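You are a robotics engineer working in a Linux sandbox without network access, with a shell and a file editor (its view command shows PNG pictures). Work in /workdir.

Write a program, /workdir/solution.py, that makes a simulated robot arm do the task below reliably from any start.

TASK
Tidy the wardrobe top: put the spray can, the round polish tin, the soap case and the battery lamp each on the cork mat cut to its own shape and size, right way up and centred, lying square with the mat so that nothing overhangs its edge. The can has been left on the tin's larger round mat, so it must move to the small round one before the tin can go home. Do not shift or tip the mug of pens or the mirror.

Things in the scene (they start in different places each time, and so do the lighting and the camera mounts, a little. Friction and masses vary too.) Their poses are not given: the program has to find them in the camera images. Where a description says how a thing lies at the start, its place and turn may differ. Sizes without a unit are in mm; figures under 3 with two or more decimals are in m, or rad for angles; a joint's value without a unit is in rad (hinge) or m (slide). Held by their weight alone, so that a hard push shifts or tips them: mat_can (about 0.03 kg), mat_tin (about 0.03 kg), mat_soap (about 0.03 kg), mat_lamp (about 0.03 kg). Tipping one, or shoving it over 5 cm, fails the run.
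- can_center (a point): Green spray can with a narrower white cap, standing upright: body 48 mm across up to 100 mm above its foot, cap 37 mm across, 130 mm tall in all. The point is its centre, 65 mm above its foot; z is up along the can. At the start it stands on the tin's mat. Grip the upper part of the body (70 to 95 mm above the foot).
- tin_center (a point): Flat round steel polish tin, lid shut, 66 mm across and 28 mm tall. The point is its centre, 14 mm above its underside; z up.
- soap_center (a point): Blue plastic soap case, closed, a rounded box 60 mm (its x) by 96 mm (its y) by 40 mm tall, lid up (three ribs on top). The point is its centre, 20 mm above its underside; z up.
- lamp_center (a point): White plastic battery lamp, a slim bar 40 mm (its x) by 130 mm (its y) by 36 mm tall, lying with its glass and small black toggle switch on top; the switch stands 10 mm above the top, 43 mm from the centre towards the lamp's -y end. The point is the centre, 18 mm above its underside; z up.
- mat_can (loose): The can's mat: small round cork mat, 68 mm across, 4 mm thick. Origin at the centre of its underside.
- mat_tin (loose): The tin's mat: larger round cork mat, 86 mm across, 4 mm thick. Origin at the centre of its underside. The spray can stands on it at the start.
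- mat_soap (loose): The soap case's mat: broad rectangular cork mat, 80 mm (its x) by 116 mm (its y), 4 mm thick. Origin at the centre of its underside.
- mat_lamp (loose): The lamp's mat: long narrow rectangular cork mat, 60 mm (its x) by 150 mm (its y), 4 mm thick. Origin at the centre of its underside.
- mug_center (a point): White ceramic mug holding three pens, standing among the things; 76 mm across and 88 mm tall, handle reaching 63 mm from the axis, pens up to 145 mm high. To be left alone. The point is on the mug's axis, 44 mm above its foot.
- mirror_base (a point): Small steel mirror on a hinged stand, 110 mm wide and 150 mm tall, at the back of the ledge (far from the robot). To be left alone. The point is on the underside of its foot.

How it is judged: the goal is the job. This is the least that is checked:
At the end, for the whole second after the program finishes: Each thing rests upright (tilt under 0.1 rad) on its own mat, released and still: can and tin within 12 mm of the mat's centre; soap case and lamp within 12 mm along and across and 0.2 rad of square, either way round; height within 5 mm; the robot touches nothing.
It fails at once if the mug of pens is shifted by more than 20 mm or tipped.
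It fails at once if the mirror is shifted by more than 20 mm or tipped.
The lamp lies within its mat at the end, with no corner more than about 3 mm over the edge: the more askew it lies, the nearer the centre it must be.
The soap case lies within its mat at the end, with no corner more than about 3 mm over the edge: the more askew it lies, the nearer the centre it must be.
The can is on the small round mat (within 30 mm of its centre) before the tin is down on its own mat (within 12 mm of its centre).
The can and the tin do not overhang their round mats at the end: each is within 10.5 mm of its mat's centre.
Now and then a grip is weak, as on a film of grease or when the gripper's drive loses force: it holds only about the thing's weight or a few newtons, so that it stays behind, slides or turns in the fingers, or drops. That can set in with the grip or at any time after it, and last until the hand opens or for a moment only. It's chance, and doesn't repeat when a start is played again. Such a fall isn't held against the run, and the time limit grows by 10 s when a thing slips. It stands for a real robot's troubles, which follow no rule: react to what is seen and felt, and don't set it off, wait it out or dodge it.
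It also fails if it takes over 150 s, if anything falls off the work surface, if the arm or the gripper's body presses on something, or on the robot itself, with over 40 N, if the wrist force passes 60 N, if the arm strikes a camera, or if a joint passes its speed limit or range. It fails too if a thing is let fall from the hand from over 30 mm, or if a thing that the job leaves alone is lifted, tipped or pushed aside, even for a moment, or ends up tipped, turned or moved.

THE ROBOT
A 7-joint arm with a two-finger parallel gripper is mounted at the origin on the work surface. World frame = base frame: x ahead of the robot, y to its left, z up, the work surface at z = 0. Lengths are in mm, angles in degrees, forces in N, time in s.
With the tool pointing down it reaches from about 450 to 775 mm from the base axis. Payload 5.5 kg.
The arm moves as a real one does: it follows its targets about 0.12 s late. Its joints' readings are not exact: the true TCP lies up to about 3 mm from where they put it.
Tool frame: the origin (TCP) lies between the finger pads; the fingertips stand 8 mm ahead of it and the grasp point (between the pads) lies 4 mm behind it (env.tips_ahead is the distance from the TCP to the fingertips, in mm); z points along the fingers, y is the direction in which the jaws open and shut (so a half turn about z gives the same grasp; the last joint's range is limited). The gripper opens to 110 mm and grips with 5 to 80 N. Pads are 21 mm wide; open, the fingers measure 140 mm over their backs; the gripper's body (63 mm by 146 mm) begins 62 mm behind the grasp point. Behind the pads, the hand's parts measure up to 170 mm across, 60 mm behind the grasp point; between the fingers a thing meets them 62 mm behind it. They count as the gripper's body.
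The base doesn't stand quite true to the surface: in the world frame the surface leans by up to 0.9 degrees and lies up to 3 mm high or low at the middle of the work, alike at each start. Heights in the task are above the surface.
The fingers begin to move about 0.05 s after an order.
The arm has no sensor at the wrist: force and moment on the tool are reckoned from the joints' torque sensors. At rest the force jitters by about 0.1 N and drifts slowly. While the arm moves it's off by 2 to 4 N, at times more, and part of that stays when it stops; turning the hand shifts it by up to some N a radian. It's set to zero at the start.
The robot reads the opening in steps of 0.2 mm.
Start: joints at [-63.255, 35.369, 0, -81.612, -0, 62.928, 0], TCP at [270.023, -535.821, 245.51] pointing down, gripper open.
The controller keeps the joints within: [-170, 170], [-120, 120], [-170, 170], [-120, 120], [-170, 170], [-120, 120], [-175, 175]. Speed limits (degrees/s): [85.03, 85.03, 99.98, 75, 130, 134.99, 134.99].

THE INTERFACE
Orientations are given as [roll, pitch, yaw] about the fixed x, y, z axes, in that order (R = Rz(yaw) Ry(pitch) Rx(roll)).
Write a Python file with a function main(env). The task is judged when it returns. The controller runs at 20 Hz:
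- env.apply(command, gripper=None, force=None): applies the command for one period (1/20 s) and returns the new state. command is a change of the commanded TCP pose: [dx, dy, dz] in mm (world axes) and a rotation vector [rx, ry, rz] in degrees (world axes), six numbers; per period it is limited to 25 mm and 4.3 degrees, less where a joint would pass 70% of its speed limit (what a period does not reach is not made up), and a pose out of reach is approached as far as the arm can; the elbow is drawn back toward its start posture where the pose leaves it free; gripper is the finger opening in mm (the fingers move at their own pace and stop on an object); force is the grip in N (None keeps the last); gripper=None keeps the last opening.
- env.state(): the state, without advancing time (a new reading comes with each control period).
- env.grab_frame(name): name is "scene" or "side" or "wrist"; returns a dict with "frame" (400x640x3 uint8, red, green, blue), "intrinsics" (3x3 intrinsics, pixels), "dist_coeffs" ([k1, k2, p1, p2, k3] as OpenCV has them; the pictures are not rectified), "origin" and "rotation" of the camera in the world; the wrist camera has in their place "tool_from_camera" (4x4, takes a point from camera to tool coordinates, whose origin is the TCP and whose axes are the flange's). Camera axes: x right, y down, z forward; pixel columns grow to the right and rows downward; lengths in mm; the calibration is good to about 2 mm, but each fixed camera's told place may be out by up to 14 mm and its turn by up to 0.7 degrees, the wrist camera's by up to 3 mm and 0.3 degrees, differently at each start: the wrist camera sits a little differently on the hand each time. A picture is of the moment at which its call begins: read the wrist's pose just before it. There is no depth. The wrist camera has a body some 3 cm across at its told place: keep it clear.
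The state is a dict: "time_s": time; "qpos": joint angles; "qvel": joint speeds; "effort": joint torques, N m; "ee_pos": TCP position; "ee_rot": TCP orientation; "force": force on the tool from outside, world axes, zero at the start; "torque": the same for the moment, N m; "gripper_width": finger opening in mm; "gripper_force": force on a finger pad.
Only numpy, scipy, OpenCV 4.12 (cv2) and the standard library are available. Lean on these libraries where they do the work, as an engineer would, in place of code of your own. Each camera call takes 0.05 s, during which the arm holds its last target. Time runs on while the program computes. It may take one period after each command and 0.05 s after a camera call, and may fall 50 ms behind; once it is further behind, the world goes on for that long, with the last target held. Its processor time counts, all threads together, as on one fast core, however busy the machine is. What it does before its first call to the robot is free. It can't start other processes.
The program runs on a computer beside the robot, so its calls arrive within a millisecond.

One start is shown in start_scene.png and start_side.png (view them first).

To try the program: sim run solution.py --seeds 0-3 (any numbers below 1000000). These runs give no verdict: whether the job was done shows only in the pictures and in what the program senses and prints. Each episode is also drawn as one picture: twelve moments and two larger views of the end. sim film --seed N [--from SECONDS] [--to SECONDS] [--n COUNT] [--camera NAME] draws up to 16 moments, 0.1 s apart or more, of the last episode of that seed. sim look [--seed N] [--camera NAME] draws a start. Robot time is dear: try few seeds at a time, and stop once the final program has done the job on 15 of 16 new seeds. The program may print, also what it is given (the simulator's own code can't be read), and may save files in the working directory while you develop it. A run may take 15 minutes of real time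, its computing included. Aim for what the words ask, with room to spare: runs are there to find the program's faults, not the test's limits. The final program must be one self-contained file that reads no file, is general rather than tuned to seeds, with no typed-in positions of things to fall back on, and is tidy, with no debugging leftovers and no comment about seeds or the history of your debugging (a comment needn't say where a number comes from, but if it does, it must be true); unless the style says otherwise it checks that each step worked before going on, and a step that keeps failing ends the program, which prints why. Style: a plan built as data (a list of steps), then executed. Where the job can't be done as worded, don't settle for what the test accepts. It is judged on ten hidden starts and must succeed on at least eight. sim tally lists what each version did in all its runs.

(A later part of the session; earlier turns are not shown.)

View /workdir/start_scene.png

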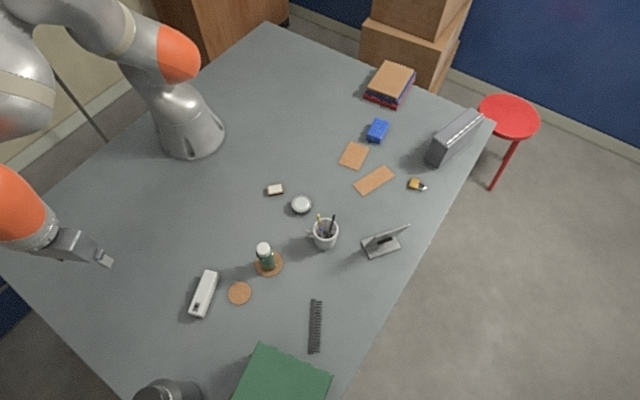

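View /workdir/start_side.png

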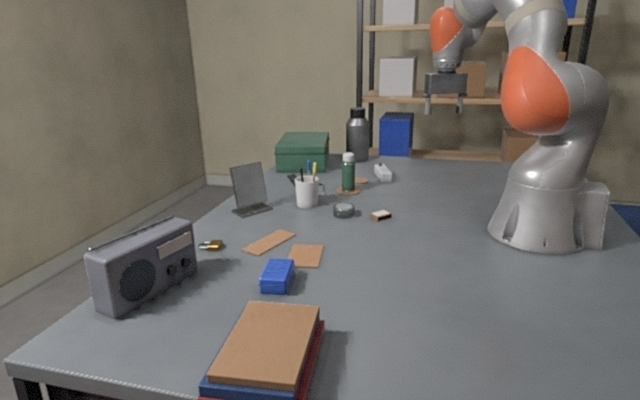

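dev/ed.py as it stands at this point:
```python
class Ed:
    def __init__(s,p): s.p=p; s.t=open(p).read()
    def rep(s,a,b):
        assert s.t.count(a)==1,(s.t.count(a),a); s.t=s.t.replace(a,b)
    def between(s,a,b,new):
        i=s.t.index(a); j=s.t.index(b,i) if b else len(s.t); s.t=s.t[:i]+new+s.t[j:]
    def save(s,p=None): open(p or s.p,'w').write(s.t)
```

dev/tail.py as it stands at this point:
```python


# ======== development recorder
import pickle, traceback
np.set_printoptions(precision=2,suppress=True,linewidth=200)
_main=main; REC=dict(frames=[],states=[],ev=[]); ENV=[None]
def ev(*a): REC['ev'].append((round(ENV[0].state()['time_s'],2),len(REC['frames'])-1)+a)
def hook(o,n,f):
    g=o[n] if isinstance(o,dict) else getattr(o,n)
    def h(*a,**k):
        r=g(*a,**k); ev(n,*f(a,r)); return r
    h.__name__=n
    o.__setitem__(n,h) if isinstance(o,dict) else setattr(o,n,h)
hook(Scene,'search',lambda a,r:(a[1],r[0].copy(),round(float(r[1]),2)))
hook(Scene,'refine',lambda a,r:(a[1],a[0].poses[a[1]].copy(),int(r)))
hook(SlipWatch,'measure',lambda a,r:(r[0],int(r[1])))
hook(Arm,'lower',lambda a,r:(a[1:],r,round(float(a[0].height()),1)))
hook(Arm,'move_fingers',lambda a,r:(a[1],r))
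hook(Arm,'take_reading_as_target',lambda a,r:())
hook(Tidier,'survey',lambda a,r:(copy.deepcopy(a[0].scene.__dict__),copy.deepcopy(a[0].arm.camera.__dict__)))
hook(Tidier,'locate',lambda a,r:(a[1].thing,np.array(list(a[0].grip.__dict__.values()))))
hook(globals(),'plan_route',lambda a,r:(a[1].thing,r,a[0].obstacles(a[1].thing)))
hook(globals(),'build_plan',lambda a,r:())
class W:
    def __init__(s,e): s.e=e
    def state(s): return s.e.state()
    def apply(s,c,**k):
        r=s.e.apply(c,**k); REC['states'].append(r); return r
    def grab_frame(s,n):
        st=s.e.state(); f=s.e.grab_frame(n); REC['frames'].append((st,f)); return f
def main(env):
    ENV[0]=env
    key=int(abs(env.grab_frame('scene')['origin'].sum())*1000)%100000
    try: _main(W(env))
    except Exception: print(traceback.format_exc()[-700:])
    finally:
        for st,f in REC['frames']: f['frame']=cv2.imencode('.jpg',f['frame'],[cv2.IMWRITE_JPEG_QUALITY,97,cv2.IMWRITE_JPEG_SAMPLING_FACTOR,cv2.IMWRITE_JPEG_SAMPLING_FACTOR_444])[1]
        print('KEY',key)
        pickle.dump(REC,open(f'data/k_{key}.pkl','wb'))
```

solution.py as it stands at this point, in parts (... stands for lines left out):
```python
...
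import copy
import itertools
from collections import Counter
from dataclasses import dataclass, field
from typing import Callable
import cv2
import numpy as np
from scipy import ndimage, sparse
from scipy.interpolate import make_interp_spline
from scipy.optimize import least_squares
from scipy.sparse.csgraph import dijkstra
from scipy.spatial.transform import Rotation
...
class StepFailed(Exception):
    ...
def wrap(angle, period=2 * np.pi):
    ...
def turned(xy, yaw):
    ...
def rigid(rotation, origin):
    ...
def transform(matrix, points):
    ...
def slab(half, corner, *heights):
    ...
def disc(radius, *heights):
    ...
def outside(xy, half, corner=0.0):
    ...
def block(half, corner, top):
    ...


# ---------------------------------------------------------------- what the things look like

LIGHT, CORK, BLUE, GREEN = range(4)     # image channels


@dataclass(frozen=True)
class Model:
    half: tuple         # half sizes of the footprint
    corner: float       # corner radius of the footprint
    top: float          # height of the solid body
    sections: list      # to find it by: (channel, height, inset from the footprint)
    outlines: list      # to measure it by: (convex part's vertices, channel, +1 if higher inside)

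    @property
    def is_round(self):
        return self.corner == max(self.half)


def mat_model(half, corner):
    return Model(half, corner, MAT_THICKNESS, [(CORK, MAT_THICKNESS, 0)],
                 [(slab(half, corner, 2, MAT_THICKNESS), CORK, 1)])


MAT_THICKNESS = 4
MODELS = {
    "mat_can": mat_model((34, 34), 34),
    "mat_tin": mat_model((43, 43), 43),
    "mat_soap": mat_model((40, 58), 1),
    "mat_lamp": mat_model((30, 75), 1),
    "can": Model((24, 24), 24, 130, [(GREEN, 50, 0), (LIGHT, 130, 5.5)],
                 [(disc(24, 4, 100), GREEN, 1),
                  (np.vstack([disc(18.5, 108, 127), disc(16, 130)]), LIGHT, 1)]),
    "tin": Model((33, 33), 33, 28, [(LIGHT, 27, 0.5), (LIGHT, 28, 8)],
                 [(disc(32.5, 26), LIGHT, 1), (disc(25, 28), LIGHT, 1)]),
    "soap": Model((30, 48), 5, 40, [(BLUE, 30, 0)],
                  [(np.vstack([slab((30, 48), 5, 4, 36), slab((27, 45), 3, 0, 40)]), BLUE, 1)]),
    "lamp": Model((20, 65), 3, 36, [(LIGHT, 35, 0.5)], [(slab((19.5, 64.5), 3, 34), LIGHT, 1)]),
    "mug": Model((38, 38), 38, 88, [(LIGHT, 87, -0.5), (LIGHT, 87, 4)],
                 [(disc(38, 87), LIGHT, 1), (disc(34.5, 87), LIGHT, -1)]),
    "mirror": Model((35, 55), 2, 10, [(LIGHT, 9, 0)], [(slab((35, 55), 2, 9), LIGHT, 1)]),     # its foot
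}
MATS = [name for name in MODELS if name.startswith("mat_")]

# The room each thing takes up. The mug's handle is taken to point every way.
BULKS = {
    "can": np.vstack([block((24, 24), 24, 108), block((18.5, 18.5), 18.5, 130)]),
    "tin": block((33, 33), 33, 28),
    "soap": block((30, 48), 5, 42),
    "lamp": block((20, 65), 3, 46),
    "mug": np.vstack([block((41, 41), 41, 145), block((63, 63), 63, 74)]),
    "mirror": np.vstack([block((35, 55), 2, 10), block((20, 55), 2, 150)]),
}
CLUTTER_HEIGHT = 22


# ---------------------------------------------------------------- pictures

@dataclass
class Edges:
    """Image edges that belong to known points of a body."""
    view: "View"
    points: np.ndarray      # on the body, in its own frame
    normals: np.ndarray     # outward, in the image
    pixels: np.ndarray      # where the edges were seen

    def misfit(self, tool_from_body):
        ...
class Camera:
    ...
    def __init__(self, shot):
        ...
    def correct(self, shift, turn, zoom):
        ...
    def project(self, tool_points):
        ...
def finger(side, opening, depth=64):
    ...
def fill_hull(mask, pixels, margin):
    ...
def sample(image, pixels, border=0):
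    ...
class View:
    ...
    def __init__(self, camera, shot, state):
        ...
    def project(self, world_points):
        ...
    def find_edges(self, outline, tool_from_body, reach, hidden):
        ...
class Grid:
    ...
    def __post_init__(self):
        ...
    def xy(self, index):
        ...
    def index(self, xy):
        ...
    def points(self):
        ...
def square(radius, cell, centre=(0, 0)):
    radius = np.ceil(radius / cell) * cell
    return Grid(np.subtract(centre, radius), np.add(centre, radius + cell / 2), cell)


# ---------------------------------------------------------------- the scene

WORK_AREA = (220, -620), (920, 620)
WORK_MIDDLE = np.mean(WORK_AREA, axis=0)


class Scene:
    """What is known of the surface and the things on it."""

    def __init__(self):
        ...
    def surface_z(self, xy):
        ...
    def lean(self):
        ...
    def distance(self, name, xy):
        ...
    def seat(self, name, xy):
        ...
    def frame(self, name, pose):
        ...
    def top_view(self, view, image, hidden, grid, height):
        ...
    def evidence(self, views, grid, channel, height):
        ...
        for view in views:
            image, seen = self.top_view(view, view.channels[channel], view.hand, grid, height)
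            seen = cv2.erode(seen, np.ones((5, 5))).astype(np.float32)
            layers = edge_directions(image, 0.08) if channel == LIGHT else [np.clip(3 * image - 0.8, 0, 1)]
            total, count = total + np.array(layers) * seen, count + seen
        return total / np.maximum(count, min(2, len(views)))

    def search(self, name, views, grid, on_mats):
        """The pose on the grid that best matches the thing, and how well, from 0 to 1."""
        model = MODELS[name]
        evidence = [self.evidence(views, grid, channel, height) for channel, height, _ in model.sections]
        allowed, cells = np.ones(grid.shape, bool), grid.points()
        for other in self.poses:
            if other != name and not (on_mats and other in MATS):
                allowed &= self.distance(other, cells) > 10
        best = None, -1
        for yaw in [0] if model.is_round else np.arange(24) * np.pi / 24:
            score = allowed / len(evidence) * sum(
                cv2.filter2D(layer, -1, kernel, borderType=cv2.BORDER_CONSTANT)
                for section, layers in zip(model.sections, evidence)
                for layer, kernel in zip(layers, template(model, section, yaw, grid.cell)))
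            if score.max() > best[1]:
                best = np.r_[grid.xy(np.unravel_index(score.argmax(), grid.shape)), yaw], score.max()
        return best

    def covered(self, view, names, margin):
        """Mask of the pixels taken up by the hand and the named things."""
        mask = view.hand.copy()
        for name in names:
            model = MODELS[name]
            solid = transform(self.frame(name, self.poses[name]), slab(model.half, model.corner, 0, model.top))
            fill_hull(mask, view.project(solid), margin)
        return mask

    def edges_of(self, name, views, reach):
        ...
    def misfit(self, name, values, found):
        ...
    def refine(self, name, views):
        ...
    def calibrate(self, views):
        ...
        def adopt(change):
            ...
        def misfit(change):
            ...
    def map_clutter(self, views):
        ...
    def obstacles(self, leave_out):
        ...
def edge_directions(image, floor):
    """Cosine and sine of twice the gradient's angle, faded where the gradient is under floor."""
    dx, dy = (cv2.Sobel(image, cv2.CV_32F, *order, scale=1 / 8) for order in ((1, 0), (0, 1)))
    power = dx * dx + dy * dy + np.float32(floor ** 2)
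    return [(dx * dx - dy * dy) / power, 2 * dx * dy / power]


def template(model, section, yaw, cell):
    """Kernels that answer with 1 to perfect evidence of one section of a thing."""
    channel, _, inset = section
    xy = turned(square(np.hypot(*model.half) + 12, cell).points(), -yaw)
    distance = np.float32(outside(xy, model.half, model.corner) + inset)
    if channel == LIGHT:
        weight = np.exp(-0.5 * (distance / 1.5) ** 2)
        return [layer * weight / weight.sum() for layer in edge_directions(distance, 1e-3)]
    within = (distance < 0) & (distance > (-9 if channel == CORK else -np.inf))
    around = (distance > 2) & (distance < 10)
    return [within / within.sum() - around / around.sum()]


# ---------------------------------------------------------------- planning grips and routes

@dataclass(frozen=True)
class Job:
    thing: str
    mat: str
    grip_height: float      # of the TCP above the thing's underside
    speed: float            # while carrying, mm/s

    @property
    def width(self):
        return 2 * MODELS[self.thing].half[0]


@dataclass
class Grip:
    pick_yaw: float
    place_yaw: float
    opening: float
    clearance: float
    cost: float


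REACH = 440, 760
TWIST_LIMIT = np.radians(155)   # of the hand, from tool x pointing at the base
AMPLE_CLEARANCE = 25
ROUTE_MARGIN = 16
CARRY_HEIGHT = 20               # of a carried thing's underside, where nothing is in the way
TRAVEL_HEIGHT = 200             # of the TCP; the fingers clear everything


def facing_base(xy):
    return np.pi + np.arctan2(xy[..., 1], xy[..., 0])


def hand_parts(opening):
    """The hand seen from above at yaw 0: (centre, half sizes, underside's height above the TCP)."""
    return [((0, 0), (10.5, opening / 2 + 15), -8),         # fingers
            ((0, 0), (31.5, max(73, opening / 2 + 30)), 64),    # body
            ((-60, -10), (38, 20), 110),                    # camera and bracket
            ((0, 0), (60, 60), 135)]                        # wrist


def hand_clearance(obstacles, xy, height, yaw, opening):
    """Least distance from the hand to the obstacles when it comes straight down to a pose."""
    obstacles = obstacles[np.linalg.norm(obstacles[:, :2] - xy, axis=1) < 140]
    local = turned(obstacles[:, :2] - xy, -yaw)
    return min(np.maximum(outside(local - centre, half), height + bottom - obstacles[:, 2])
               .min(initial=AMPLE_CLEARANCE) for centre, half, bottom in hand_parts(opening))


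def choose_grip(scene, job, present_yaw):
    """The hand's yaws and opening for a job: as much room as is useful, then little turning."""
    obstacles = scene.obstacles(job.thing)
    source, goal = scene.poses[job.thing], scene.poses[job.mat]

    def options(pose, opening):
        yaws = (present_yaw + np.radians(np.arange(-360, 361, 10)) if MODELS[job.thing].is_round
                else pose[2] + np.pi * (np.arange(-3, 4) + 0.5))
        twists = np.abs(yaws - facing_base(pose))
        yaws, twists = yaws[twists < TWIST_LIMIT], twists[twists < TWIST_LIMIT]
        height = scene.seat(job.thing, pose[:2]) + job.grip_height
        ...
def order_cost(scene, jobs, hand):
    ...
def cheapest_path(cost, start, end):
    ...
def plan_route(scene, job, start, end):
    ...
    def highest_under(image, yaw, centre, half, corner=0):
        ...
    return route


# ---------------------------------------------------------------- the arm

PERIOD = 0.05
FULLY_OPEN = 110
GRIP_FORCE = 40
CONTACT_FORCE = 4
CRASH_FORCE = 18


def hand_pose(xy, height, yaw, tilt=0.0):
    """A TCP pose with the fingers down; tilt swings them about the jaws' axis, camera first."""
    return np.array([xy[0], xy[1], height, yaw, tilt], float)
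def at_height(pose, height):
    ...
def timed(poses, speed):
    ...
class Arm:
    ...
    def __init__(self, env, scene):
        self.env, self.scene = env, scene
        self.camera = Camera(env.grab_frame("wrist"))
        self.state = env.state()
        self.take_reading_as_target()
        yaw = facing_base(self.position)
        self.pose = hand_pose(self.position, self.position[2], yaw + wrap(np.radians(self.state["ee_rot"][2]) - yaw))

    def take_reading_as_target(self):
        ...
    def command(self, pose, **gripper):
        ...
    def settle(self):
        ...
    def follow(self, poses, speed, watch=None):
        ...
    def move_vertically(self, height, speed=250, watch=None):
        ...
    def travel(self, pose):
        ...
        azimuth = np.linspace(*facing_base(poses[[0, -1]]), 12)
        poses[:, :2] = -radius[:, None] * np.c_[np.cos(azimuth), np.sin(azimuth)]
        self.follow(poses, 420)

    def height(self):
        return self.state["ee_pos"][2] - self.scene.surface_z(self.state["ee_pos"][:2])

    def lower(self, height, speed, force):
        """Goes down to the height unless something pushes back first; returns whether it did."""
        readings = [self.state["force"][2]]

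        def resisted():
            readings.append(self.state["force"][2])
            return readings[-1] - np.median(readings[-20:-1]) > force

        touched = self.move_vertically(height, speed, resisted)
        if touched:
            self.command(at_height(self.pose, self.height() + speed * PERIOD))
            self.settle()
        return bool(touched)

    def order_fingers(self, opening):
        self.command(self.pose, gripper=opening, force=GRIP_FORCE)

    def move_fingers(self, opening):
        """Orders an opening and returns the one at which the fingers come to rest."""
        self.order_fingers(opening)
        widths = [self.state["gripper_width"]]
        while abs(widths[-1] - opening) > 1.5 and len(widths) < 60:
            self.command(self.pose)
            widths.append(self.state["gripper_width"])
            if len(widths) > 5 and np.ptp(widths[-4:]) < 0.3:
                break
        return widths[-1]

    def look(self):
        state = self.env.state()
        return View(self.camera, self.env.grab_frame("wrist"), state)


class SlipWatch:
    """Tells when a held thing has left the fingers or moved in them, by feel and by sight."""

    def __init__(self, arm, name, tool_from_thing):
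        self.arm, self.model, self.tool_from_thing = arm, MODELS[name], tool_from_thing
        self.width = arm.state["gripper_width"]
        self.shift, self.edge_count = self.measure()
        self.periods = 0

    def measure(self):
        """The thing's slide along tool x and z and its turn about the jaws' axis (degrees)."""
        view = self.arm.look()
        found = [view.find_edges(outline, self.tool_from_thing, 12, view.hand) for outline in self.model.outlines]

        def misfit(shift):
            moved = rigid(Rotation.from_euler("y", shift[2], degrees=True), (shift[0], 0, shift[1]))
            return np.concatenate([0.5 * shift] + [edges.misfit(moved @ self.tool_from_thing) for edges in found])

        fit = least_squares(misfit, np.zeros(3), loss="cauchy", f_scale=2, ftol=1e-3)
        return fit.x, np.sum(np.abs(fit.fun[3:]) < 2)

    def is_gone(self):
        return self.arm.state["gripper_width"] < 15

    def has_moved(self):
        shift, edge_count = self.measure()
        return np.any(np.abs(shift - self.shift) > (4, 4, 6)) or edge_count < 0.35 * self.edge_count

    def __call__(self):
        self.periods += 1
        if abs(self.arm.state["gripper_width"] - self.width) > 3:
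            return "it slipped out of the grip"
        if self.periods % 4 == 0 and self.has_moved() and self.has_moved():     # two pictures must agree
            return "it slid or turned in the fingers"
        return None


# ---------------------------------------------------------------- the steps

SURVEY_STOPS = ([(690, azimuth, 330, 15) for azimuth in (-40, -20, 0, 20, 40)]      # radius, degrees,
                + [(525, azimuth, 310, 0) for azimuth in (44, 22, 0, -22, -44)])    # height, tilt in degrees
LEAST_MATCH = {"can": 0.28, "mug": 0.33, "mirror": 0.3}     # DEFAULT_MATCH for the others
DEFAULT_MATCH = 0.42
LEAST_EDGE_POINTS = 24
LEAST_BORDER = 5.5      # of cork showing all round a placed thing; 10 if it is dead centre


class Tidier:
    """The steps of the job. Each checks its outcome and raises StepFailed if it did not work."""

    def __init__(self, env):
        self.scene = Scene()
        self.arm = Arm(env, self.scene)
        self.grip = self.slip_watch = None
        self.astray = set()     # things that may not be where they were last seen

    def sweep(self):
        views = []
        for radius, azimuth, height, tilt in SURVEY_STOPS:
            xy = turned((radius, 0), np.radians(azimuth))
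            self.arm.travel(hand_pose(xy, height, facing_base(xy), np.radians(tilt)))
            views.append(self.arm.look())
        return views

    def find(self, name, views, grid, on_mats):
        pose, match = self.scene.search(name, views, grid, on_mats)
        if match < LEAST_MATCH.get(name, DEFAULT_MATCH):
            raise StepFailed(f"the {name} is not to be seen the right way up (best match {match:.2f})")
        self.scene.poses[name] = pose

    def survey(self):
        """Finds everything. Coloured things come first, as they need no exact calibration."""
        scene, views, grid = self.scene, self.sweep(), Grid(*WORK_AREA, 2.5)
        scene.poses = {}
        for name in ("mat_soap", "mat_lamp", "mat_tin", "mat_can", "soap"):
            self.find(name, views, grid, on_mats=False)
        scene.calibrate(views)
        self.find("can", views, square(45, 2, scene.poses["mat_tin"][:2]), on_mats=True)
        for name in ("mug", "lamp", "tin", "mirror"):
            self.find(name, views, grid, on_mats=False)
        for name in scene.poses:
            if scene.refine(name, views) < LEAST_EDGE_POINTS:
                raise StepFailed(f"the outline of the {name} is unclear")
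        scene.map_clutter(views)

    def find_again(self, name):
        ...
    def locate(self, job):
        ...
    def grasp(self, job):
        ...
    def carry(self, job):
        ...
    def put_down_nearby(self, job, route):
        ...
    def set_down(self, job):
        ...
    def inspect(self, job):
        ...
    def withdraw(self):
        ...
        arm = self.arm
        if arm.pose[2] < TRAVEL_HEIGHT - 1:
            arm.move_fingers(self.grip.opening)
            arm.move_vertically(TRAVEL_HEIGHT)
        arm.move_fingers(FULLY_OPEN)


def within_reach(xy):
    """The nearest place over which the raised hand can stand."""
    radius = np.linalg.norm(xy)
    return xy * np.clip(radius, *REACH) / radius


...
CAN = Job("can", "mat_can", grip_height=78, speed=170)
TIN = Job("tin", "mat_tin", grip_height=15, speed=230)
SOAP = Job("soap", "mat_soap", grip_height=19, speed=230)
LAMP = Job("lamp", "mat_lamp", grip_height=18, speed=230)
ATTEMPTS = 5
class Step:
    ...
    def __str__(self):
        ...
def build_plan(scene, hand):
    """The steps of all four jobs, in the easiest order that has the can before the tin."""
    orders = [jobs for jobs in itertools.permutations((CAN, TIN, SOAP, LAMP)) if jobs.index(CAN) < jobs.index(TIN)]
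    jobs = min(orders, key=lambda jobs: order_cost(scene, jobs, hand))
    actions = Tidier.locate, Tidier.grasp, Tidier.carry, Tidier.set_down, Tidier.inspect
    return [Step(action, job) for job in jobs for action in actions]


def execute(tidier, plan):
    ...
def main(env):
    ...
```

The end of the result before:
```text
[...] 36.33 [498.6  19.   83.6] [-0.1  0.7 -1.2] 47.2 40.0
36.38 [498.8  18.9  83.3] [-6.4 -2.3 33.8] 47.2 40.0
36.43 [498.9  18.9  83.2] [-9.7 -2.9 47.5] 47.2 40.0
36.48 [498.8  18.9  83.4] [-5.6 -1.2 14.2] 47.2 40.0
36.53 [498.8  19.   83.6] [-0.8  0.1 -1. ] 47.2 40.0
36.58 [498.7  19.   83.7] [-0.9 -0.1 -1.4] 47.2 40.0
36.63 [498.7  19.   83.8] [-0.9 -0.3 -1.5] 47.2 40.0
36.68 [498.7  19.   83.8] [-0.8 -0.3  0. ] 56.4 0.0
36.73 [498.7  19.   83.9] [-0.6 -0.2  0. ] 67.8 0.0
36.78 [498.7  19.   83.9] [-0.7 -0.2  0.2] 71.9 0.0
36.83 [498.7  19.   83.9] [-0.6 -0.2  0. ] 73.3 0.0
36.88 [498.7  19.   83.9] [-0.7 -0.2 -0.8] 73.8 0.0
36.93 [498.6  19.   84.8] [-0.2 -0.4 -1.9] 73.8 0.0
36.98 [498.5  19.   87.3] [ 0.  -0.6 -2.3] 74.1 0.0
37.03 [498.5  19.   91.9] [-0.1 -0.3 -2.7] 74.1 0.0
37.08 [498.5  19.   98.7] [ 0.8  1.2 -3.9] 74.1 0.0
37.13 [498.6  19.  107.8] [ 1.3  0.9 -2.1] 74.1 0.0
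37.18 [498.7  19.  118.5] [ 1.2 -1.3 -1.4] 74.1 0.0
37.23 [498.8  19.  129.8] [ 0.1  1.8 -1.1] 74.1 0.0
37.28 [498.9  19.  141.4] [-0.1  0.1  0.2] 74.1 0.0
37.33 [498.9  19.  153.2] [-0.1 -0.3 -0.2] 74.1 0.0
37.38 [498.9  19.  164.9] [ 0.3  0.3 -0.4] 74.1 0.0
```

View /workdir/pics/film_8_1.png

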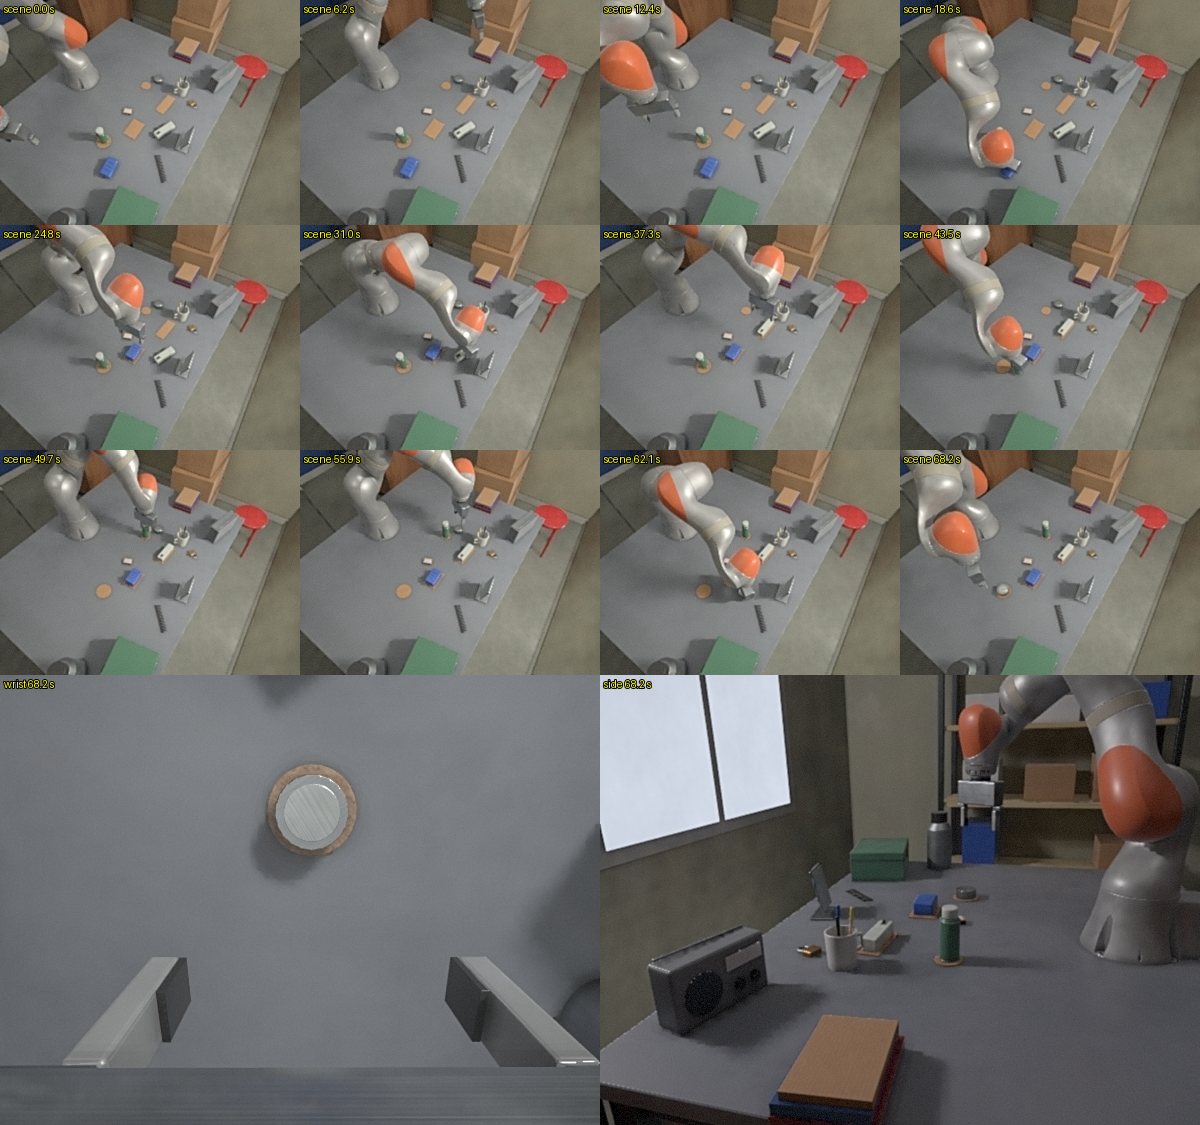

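```bash
cd /workdir; cat > dev/lib.py <<'E'
import sys,pickle,time; sys.path.insert(0,'/workdir')
from solution import *
import solution
np.set_printoptions(precision=2,suppress=True,linewidth=200)
class Run:
    def __init__(s,n):
        s.R=pickle.load(open(f'/workdir/data/r{n}.pkl','rb')); s.ev=s.R['ev']
        s.cam=Camera(s.shot(0)); s.sc=Scene()
        for e in s.ev:
            if e[2]=='survey': s.sc.__dict__.update(e[3]); s.cam.__dict__.update(e[4]); s.last=e[1]
    def shot(s,i):
        f=dict(s.R['frames'][i][1]); f['frame']=cv2.imdecode(f['frame'],1); return f
    def view(s,i): return View(s.cam,s.shot(i),s.R['frames'][i][0])
    def img(s,i):
        f=s.shot(i); return cv2.undistort(f['frame'],f['intrinsics'],f['dist_coeffs'])[...,::-1].copy()
def sheet(im,n,p='/workdir/m.png'):
    im=im+[0*im[0]]*(-len(im)%n); cv2.imwrite(p,np.vstack([np.hstack(im[i:i+n]) for i in range(0,len(im),n)]))
E
cat > dev/t2.py <<'E'
from lib import *
r=Run(2); im=[]
for i in (23,34,39,51,66,72,82,95,109,13):
    m=r.img(i); cv2.drawContours(m,cv2.findContours(r.view(i).hand,0,1)[0],-1,(255,0,0)); im.append(m)
g=Grid((745,-130),(944.5,30),1);t=[]
for i in (12,13,14,11):
    v=r.view(i); m=r.sc.top_view(v,r.img(i),v.hand,g,9)[0]; t.append(cv2.resize(m[:200,:160],None,fx=2,fy=2,interpolation=cv2.INTER_CUBIC)[::-1,::-1])
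im+=[np.hstack(t[:2]),np.hstack(t[2:])]
sheet(im,3)
E
python3 dev/t2.py
```

View /workdir/m.png

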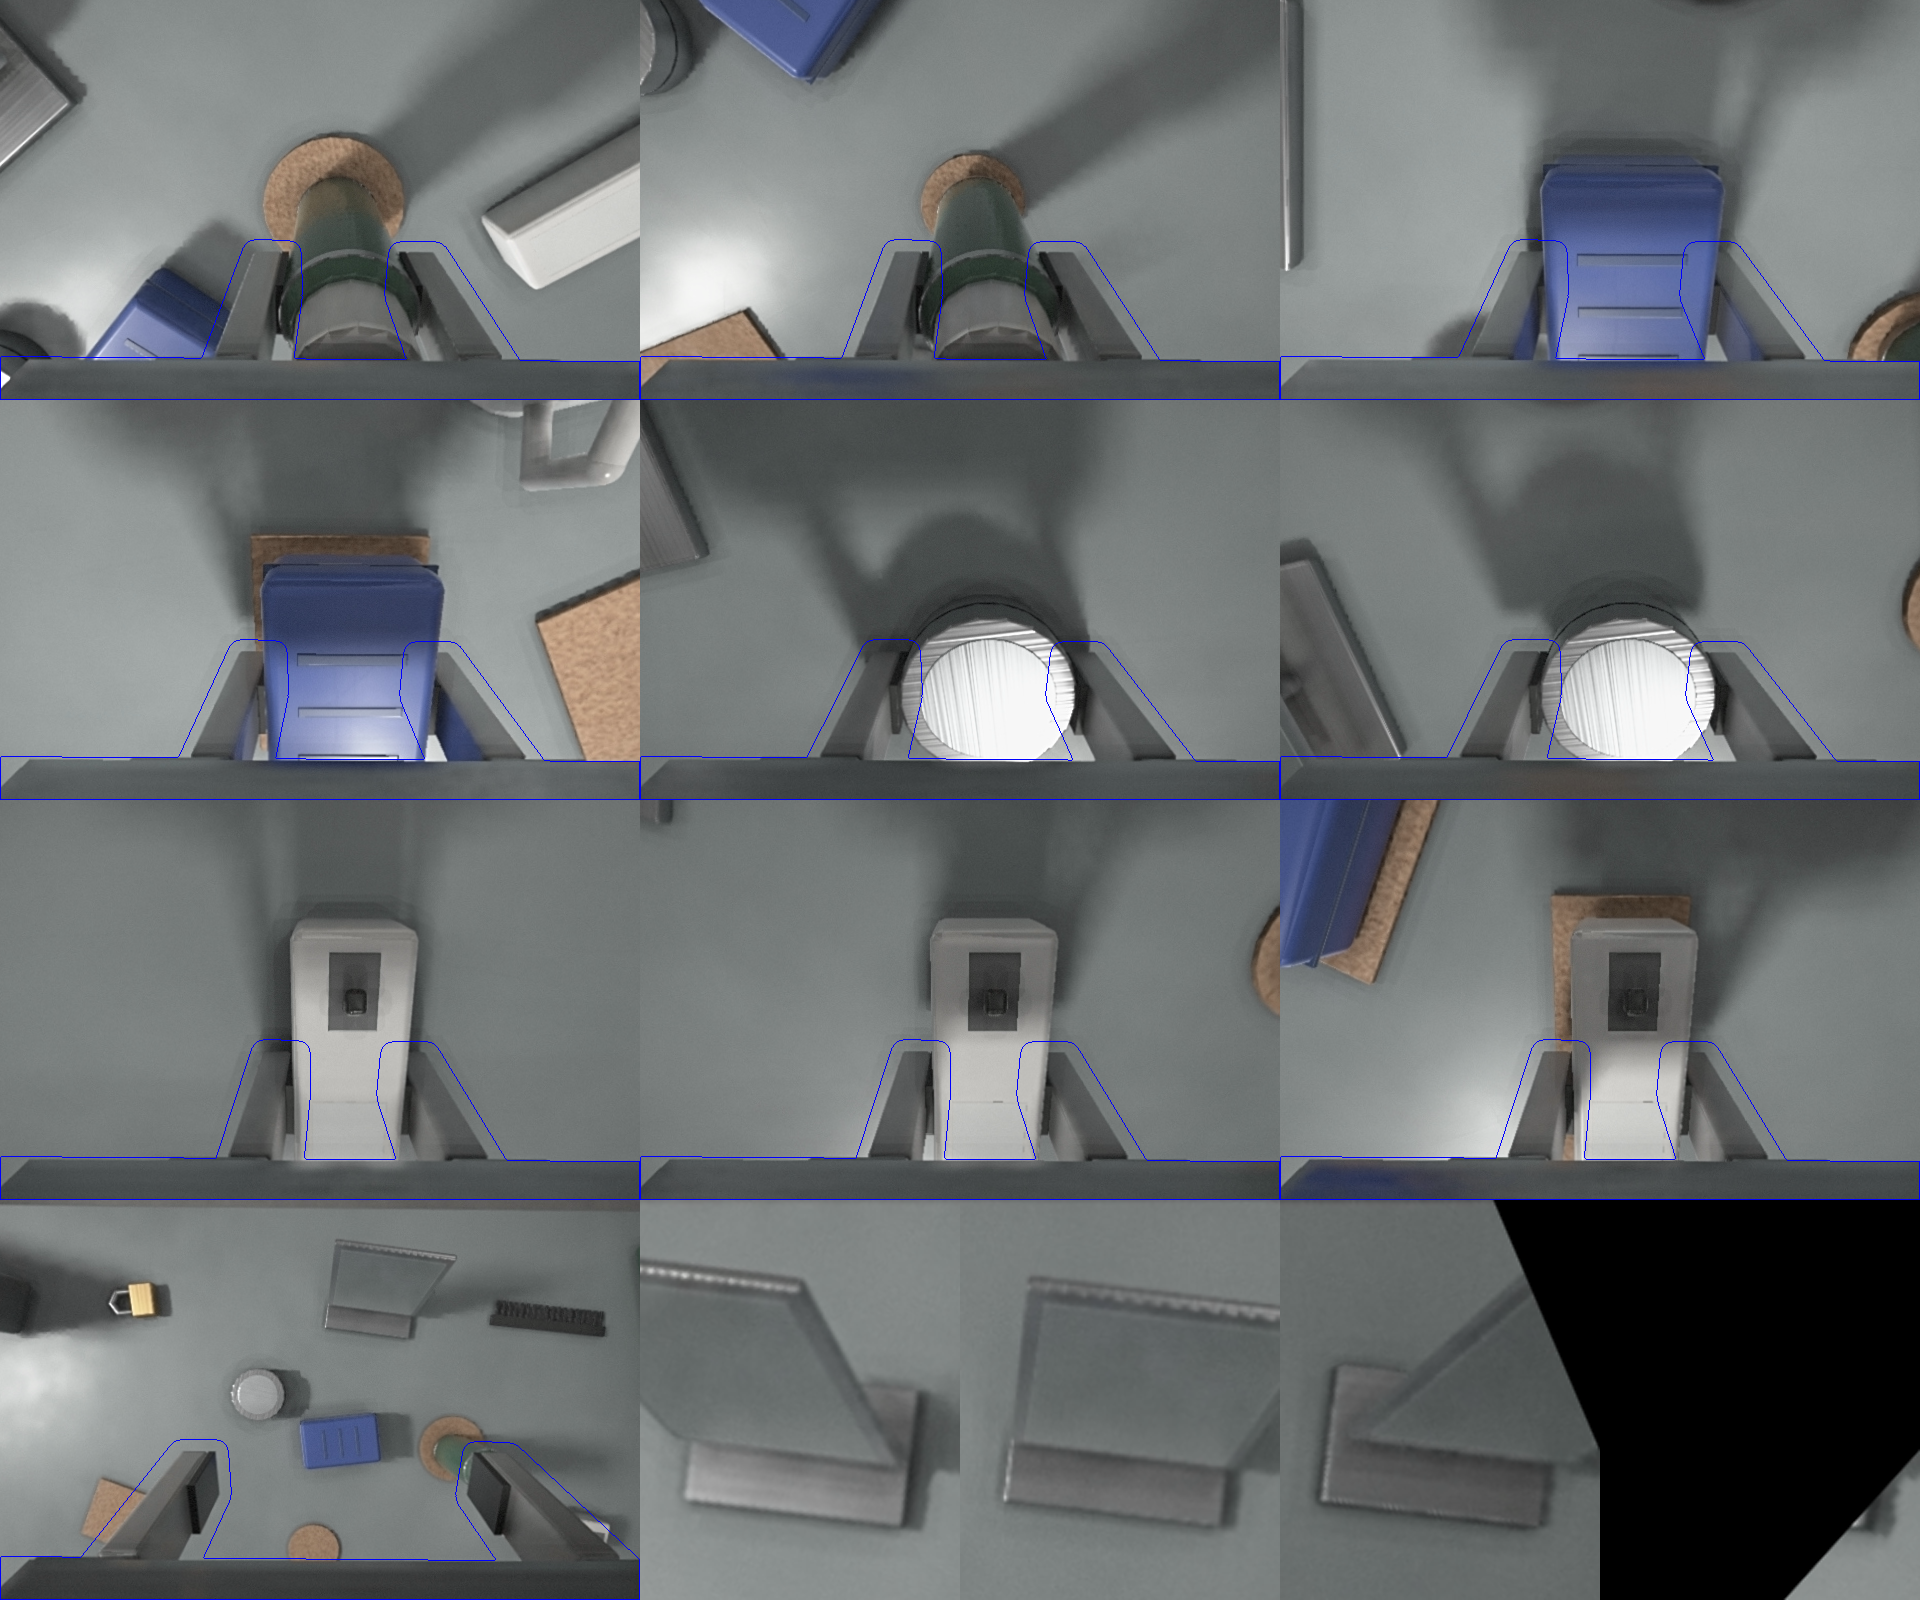

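```bash
cd /workdir; python3 - <<'E'
import sys; sys.path.insert(0,'dev')
from ed import Ed
e=Ed('solution.py')
e.between('@dataclass(frozen=True)\nclass Model','MATS = [','''@dataclass(frozen=True)
class Section:
    """A level rounded rectangle: a patch of colour or, in the LIGHT channel, a ring of edges."""
    channel: int
    height: float
    half: tuple
    corner: float
    centre: tuple = (0, 0)


@dataclass(frozen=True)
class Model:
    half: tuple         # half sizes of the footprint
    corner: float       # corner radius of the footprint
    top: float          # height of the solid body
    sections: list      # to find it by
    outlines: list      # to measure it by: (convex part's vertices, channel, +1 if higher inside)
    least_match: float = 0.42

    @property
    def is_round(self):
        return self.corner == max(self.half)


def circle(channel, height, radius):
    return Section(channel, height, (radius, radius), radius)


def mat_model(half, corner):
    return Model(half, corner, MAT_THICKNESS, [Section(CORK, MAT_THICKNESS, half, corner)],
                 [(slab(half, corner, 2, MAT_THICKNESS), CORK, 1)])


MAT_THICKNESS = 4
MODELS = {
    "mat_can": mat_model((34, 34), 34),
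    "mat_tin": mat_model((43, 43), 43),
    "mat_soap": mat_model((40, 58), 1),
    "mat_lamp": mat_model((30, 75), 1),
    "can": Model((24, 24), 24, 130, [circle(GREEN, 50, 24), circle(LIGHT, 130, 18.5)],
                 [(disc(24, 4, 100), GREEN, 1), (np.vstack([disc(18.5, 108, 127), disc(16, 130)]), LIGHT, 1)],
                 least_match=0.28),
    "tin": Model((33, 33), 33, 28, [circle(LIGHT, 27, 32.5), circle(LIGHT, 28, 25)],
                 [(disc(32.5, 26), LIGHT, 1), (disc(25, 28), LIGHT, 1)]),
    "soap": Model((30, 48), 5, 40, [Section(BLUE, 30, (30, 48), 5)],
                  [(np.vstack([slab((30, 48), 5, 4, 36), slab((27, 45), 3, 0, 40)]), BLUE, 1)]),
    "lamp": Model((20, 65), 3, 36, [Section(LIGHT, 35, (19.5, 64.5), 3)],
                  [(slab((19.5, 64.5), 3, 34), LIGHT, 1)]),
    "mug": Model((38, 38), 38, 88, [circle(LIGHT, 87, 38.5), circle(LIGHT, 87, 34)],
                 [(disc(38, 87), LIGHT, 1), (disc(34.5, 87), LIGHT, -1)], least_match=0.3),
    # The mirror is known by the front strip of its foot and by its top edge.
    "mirror": Model((35, 55), 2, 10, [Section(LIGHT, 9, (15, 55), 1, (-20, 0)),
                                      Section(LIGHT, 148, (2, 55), 1, (30, 0))], [], least_match=0.22),
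}
''')
e.rep('''block((20, 55), 2, 150)])''','''block((25, 57), 2, 150) + (13, 0, 0)])''')
e.between("def template(","\n\n# ------",'''def template(section, yaw, cell):
    """Kernels that answer with 1 to perfect evidence of the section."""
    xy = turned(square(np.hypot(*np.add(section.half, np.abs(section.centre))) + 12, cell).points(), -yaw)
    distance = np.float32(outside(xy - section.centre, section.half, section.corner))
    if section.channel == LIGHT:
        weight = np.exp(-0.5 * (distance / 1.5) ** 2)
        return [layer * weight / weight.sum() for layer in edge_directions(distance, 1e-3)]
    within = (distance < 0) & (distance > (-9 if section.channel == CORK else -np.inf))     # a mat may be in use
    around = (distance > 2) & (distance < 10)
    return [within / within.sum() - around / around.sum()]
''')
e.between("    def search(","    def covered(",'''    def search(self, name, views, grid, stacked):
        """The best pose on the grid and its match, 0 to 1. If stacked, things and mats may overlap."""
        model = MODELS[name]
        evidence = [self.evidence(views, grid, section.channel, section.height) for section in model.sections]
        allowed, cells = np.ones(grid.shape, bool), grid.points()
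        for other in self.poses:
            if other != name and (not stacked or (other in MATS) == (name in MATS)):
                allowed &= self.distance(other, cells) > 10
        best = None, -np.inf
        for yaw in [0] if model.is_round else np.arange(-12, 12) * np.pi / 24:
            score = allowed / len(evidence) * sum(
                cv2.filter2D(layer, -1, kernel, borderType=cv2.BORDER_CONSTANT)
                for section, layers in zip(model.sections, evidence)
                for layer, kernel in zip(layers, template(section, yaw, grid.cell)))
            if score.max() > best[1]:
                best = np.r_[grid.xy(np.unravel_index(score.argmax(), grid.shape)), yaw], score.max()
        return best

''')
e.rep("WORK_MIDDLE = np","BACK_OF_LEDGE = (750, -400), (920, 400)\nWORK_MIDDLE = np")
e.rep('''GRIP_FORCE = 40
''','''FIRM_GRIP = 35
LIGHT_GRIP = 12         # for setting down: the pads give before the stiff arm can press hard
''')
e.between("    def lower(","    def look(",'''    def lower(self, height, speed, force):
        """Goes down to the height unless something pushes back first; returns whether it did."""
        readings = [self.state["force"][2]]

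        def resisted():
            readings.append(self.state["force"][2])
            return readings[-1] - np.median(readings[-20:-1]) > force

        touched = self.move_vertically(height, speed, resisted)
        if touched:
            self.command(at_height(self.pose, self.height() + speed * PERIOD + 0.2))
            self.settle()
        return bool(touched)

    def order_fingers(self, opening, force=FIRM_GRIP):
        self.is_gripping = opening == 0
        self.command(self.pose, gripper=opening, force=force)

    def move_fingers(self, opening):
        """Orders an opening and returns the one at which the fingers come to rest."""
        self.order_fingers(opening)
        widths = [self.state["gripper_width"]]
        while abs(widths[-1] - opening) > 1.5 and len(widths) < 60:
            self.command(self.pose)
            widths.append(self.state["gripper_width"])
            if len(widths) > 5 and np.ptp(widths[-4:]) < 0.3:
                break
        return widths[-1]

    def is_empty(self):
        return not self.is_gripping or self.state["gripper_width"] < 15

''')
e.rep("        self.state = env.state()\n        self.take","        self.state = env.state()\n        self.is_gripping = False\n        self.take")
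e.between("class SlipWatch:","# ---------------------------------------------------------------- the steps",'''class SlipWatch:
    """Tells when a held thing has left the fingers or moved in them, by feel and by sight.

    The thing's edges in a picture taken at the grasp are tried against each later picture,
    unmoved and after each of the MOTIONS: slides along tool x and z, degrees about the jaws' axis.
    """
    MOTIONS = np.array(list(itertools.product(range(-12, 13, 3), range(-4, 27, 2), range(-20, 21, 4))))
    SLIGHT = np.all(np.abs(MOTIONS) <= (3, 2, 4), axis=1)

    def __init__(self, arm, job):
        self.arm, self.width, self.periods = arm, arm.state["gripper_width"], 0
        model, view, camera = MODELS[job.thing], arm.look(), arm.camera
        face_z = max(job.grip_height - model.top, -25)      # the top, or the can's shoulder
        silhouette = np.zeros_like(view.hand)
        fill_hull(silhouette, camera.project(slab(model.half[::-1], model.corner, face_z, face_z + 20)), 4)
        edges = self.edge_image(view)
        strength = np.linalg.norm(edges, axis=2) * silhouette * (1 - view.hand)
        rows, columns = np.unravel_index(np.argsort(strength, axis=None)[-2000::8], strength.shape)
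        self.reference = edges[rows, columns] / np.sum(strength[rows, columns] ** 2)

        to_tool = np.linalg.inv(camera.from_tool)
        rays = np.c_[(np.c_[columns, rows] - camera.centre) / camera.focal, np.ones(len(rows))] @ to_tool[:3, :3].T
        points = to_tool[:3, 3] + rays * (face_z - to_tool[2, 3]) / rays[:, 2:]
        turns = Rotation.from_euler("y", self.MOTIONS[:, 2:], degrees=True).as_matrix()
        slides = np.insert(self.MOTIONS[:, :2], 1, 0, axis=1)
        self.pixels = camera.project(points @ turns.transpose(0, 2, 1) + slides[:, None])

    @staticmethod
    def edge_image(view):
        edges = cv2.merge(edge_directions(view.channels[LIGHT], 0.06))
        return cv2.GaussianBlur(edges, (0, 0), 1.2) - cv2.blur(edges, (15, 15))

    def has_moved(self):
        match = np.tensordot(sample(self.edge_image(self.arm.look()), self.pixels), self.reference)
        return match[self.SLIGHT].max() < max(0.8 * match.max(), 0.2)

    def __call__(self):
        self.periods += 1
        if abs(self.arm.state["gripper_width"] - self.width) > 3:
            return "it slipped out of the grip"
        if self.periods % 3 == 0 and self.has_moved() and self.has_moved():     # two pictures must agree
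            return "it slid or turned in the fingers"
        return None


''')
e.between('LEAST_MATCH = ','LEAST_EDGE','')
e.between("    def find(self","def within_reach",'''    def find(self, name, views, grid, stacked=True):
        pose, match = self.scene.search(name, views, grid, stacked)
        if match < MODELS[name].least_match:
            raise StepFailed(f"the {name} is not to be seen the right way up (best match {match:.2f})")
        self.scene.poses[name] = pose

    def measure(self, name, views):
        if self.scene.refine(name, views) < LEAST_EDGE_POINTS:
            raise StepFailed(f"the outline of the {name} is unclear")

    def survey(self):
        """Finds everything. Coloured things come first, as they need no exact calibration."""
        scene, views, grid = self.scene, self.sweep(), Grid(*WORK_AREA, 2.5)
        scene.poses = {}
        for name in ("mat_soap", "mat_lamp", "mat_tin", "mat_can", "soap"):
            self.find(name, views, grid, stacked=False)
        scene.calibrate(views)
        self.find("can", views, square(45, 2, scene.poses["mat_tin"][:2]))
        for name in ("mug", "lamp", "tin"):
            self.find(name, views, grid, stacked=False)
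        for name in scene.poses:
            self.measure(name, views)
        self.find("mirror", views, Grid(*BACK_OF_LEDGE, 2), stacked=False)
        scene.map_clutter(views)

    def find_if_astray(self, job):
        """After a mishap, searches near where the thing was last known, then everywhere."""
        scene, arm = self.scene, self.arm
        if not self.astray:
            return
        xy = scene.poses[job.thing][:2]
        views = []
        for offset in ((0, -60), (45, 0), (0, 60)):
            arm.travel(hand_pose(within_reach(xy + turned(offset, arm.pose[3])), 270, arm.pose[3]))
            views.append(arm.look())
        try:
            self.find(job.thing, views, square(130, 2, xy))
            self.measure(job.thing, views)
        except StepFailed:
            views = self.sweep()
            self.find(job.thing, views, Grid(*WORK_AREA, 2.5))
            self.measure(job.thing, views)
        self.astray = False

    def measure_mat(self, job):
        """Measures the mat from above, turned as for setting down, so that the arm's errors cancel."""
        scene, arm = self.scene, self.arm
        xy = scene.poses[job.mat][:2]
        arm.travel(hand_pose(within_reach(xy), TRAVEL_HEIGHT, choose_grip(scene, job, arm.pose[3]).place_yaw))
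        views = [arm.look()]
        pose, match = scene.search(job.mat, views, square(120, 2, xy), stacked=True)
        if match > MODELS[job.mat].least_match and np.linalg.norm(pose[:2] - xy) < 55:     # it may have been nudged
            scene.poses[job.mat] = pose
        self.measure(job.mat, views)

    def measure_thing(self, job):
        """Measures the thing from above, turned as for gripping it, and settles on the grip."""
        scene, arm = self.scene, self.arm
        yaw = choose_grip(scene, job, arm.pose[3]).pick_yaw
        arm.travel(hand_pose(within_reach(scene.poses[job.thing][:2]), TRAVEL_HEIGHT, yaw))
        self.astray = True
        self.measure(job.thing, [arm.look()])
        self.grip = choose_grip(scene, job, yaw)
        if self.grip.clearance < 0:
            raise StepFailed("there is no room for the hand")

    def grasp(self, job):
        scene, arm = self.scene, self.arm
        xy = scene.poses[job.thing][:2]
        seat = scene.seat(job.thing, xy)
        arm.order_fingers(self.grip.opening)
        arm.follow([hand_pose(xy, TRAVEL_HEIGHT - 25, self.grip.pick_yaw)], 250)
        if (arm.lower(seat + MODELS[job.thing].top + 18, 220, CRASH_FORCE)
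                or arm.lower(seat + job.grip_height, 70, CRASH_FORCE / 2)):
            raise StepFailed("the hand met something on its way down")
        width = arm.move_fingers(0)
        if abs(width - job.width) > 4:
            raise StepFailed(f"the fingers closed to {width:.0f} mm, not {job.width} mm")

    def carry(self, job):
        """Lifts the thing and takes it to just above its mat."""
        scene, arm = self.scene, self.arm
        watch = SlipWatch(arm, job)
        goal = hand_pose(scene.poses[job.mat], MAT_THICKNESS + job.grip_height + 6, self.grip.place_yaw)
        route = plan_route(scene, job, arm.pose, goal)
        trouble = (arm.move_vertically(route[0, 2], 100, watch) or arm.follow(route, job.speed, watch)
                   or arm.move_vertically(goal[2], 80, watch))
        if trouble:
            self.put_down_nearby(job, route)
            scene.poses[job.thing] = np.r_[arm.pose[:2], arm.pose[3] + np.pi / 2]
            raise StepFailed(trouble)

    def put_down_nearby(self, job, route):
        """After a slip: stops, and sets down what is still held where the route is next low."""
        arm = self.arm
        arm.settle()
        low = job.grip_height + CARRY_HEIGHT
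        here = np.linalg.norm((route - arm.pose) * (1, 1, 0, 50, 0), axis=1).argmin()
        stops = np.r_[0, np.flatnonzero(route[:, 2] < low + 10), len(route) - 1]
        there = stops[np.abs(stops - here).argmin()]
        if not arm.is_empty() and np.linalg.norm(route[there, :2] - route[here, :2]) > 3:
            way = route[np.linspace(here, there, abs(there - here) + 1).round().astype(int)]
            arm.follow(way + (0, 0, 15, 0, 0), job.speed, arm.is_empty)
        if not arm.is_empty():
            arm.order_fingers(0, LIGHT_GRIP)
            if not arm.lower(min(arm.pose[2], low + 15), 50, CRASH_FORCE / 2):
                arm.lower(job.grip_height, 12, CONTACT_FORCE)

    def set_down(self, job):
        """Lowers the thing until the mat bears it, and lets go."""
        self.scene.poses[job.thing] = self.scene.poses[job.mat].copy()
        self.arm.order_fingers(0, LIGHT_GRIP)
        if not self.arm.lower(MAT_THICKNESS + job.grip_height - 5, 5, CONTACT_FORCE):
            print(f"{job.thing}: no contact felt at the mat's height; the inspection will tell")
        self.withdraw()

    def inspect(self, job):
        """Measures the thing and its mat in the same pictures."""
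        scene, arm, model = self.scene, self.arm, MODELS[job.thing]
        views = [arm.look()]
        arm.travel(hand_pose(within_reach(arm.pose[:2] + turned((55, 0), arm.pose[3])), 235, arm.pose[3]))
        views.append(arm.look())
        self.find(job.thing, views, square(100, 2, scene.poses[job.mat][:2]))
        self.measure(job.thing, views)
        self.astray = False
        self.measure(job.mat, views)
        pose = scene.poses[job.thing]
        rim = pose[:2] + turned(slab(model.half, model.corner, 0)[:, :2], pose[2])
        border = -scene.distance(job.mat, rim).max()
        offset = np.linalg.norm(pose[:2] - scene.poses[job.mat][:2])
        finding = f"{offset:.1f} mm from the mat's centre, narrowest border {border:.1f} mm"
        if border < LEAST_BORDER:
            raise StepFailed(finding)
        print(f"{job.thing} placed at {arm.state['time_s']:.0f} s: {finding}")

    def withdraw(self):
        """Lets go, opening only a little, and rises clear."""
        arm = self.arm
        if not arm.is_empty():
            arm.move_fingers(min(arm.state["gripper_width"] + 14, FULLY_OPEN))
        arm.move_vertically(max(arm.pose[2], TRAVEL_HEIGHT))
        arm.move_fingers(FULLY_OPEN)


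''')
e.rep('''        self.grip = self.slip_watch = None
        self.astray = set()     # things that may not be where they were last seen''','''        self.grip = None
        self.astray = False     # whether the present job's thing may not be where it was last seen''')
e.rep("    actions = Tidier.locate, Tidier.grasp, Tidier.carry, Tidier.set_down, Tidier.inspect","    actions = (Tidier.find_if_astray, Tidier.measure_mat, Tidier.measure_thing,\n               Tidier.grasp, Tidier.carry, Tidier.set_down, Tidier.inspect)")
e.rep("LEAST_EDGE_POINTS = 24","LEAST_EDGE_POINTS = 18")
e.save()
e=Ed('dev/tail.py')
e.rep("hook(SlipWatch,'measure',lambda a,r:(r[0],int(r[1])))",'''_td=np.tensordot
def td(*a,**k):
    m=_td(*a,**k)
    if m.shape==SlipWatch.SLIGHT.shape: ev('slip',SlipWatch.MOTIONS[m.argmax()],round(float(m.max()),2),round(float(m[SlipWatch.SLIGHT].max()),2))
    return m
np.tensordot=td''')
e.rep("'locate'","'measure_thing'")
e.save()
E
cat > dev/t3.py <<'E'
from lib import *
import dataclasses
r=Run(2); V=[r.view(i) for i in range(11,21)]
for z in (140,148,156):
  for d in (10,15,20,25,30,35,40):
    MODELS['mirror'].sections[1]=Section(LIGHT,z,(2,55),1,(d,0))
    print(z,d,*r.sc.search('mirror',V,Grid(*BACK_OF_LEDGE,2),False))
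class A:
    camera=r.cam; state={'gripper_width':0}
    def look(s): return r.view(s.i)
a=A()
for job,i0,i1 in((CAN,23,34),(SOAP,39,51),(TIN,66,77),(LAMP,82,109)):
    a.i=i0; t=time.process_time(); w=SlipWatch(a,job); print(job.thing,time.process_time()-t)
    for a.i in range(i0+1,i1+1,2):
        t=time.process_time(); m=np.tensordot(sample(w.edge_image(a.look()), w.pixels), w.reference); print(w.MOTIONS[m.argmax()],m.max().round(2),m[w.SLIGHT].max().round(2),m[w.MOTIONS[:,1]>=10].max().round(2),round(time.process_time()-t,3))
E
OPENBLAS_NUM_THREADS=1 python3 dev/t3.py
```

```text
140 10 [840.   -54.    -0.13] 0.4119361340999603
140 15 [836.   -52.    -0.13] 0.40800797939300537
140 20 [824.   -52.    -0.13] 0.5254184603691101
140 25 [824.   -52.    -0.13] 0.60005784034729
140 30 [820.   -50.    -0.13] 0.6091172099113464
140 35 [818.   -48.    -0.13] 0.565998911857605
140 40 [816.   -50.    -0.13] 0.42124348878860474
148 10 [838.   -54.    -0.13] 0.4180707633495331
148 15 [824.   -50.    -0.13] 0.4312523305416107
148 20 [822.   -54.    -0.13] 0.5861181020736694
148 25 [822.   -52.    -0.13] 0.6235283017158508
148 30 [818.   -50.    -0.13] 0.6291536092758179
148 35 [818.   -50.    -0.13] 0.4755251109600067
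148 40 [808.   -48.    -0.13] 0.4174574911594391
156 10 [834.   -54.    -0.13] 0.39909881353378296
156 15 [824.   -54.    -0.13] 0.5425134897232056
156 20 [824.   -52.    -0.13] 0.6085566878318787
156 25 [820.   -50.    -0.13] 0.6042003631591797
156 30 [816.   -50.    -0.13] 0.5451124906539917
156 35 [810.   -48.    -0.13] 0.4052204489707947
156 40 [806.   -48.    -0.13] 0.3821442425251007
can 0.06540779999999913
[0 0 0] 0.94 0.94 0.41 0.013
[0 0 0] 0.9 0.9 0.38 0.012
[0 0 0] 0.9 0.9 0.38 0.012
[0 0 0] 0.89 0.89 0.4 0.012
[0 0 0] 0.88 0.88 0.39 0.012
[0 0 0] 0.92 0.92 0.44 0.012
soap 0.042159072000000464
[0 0 0] 0.94 0.94 0.53 0.012
[0 0 0] 0.94 0.94 0.52 0.012
[0 0 0] 0.95 0.95 0.54 0.012
[0 0 0] 0.92 0.92 0.5 0.012
[0 0 0] 0.9 0.9 0.47 0.012
[0 0 0] 0.79 0.79 0.43 0.013
tin 0.04032380099999955
[0 0 0] 0.96 0.96 0.39 0.013
[0 0 0] 0.94 0.94 0.38 0.012
[0 0 0] 0.95 0.95 0.37 0.012
[0 0 0] 0.94 0.94 0.37 0.013
[0 0 0] 0.94 0.94 0.36 0.012
[0 0 0] 0.94 0.94 0.34 0.012
lamp 0.04199070199999966
[0 0 0] 0.97 0.97 0.63 0.012
[0 0 0] 0.96 0.96 0.64 0.012
[0 0 0] 0.96 0.96 0.65 0.012
[0 0 0] 0.95 0.95 0.64 0.012
[0 0 0] 0.82 0.82 0.57 0.011
[0 0 0] 0.81 0.81 0.56 0.012
[0 0 0] 0.8 0.8 0.56 0.012
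[0 0 0] 0.78 0.78 0.51 0.012
[0 0 0] 0.77 0.77 0.5 0.012
[0 0 0] 0.73 0.73 0.47 0.012
[0 0 0] 0.73 0.73 0.48 0.012
[0 0 0] 0.72 0.72 0.45 0.012
[0 0 0] 0.73 0.73 0.47 0.012
[0 0 0] 0.75 0.75 0.5 0.011
```

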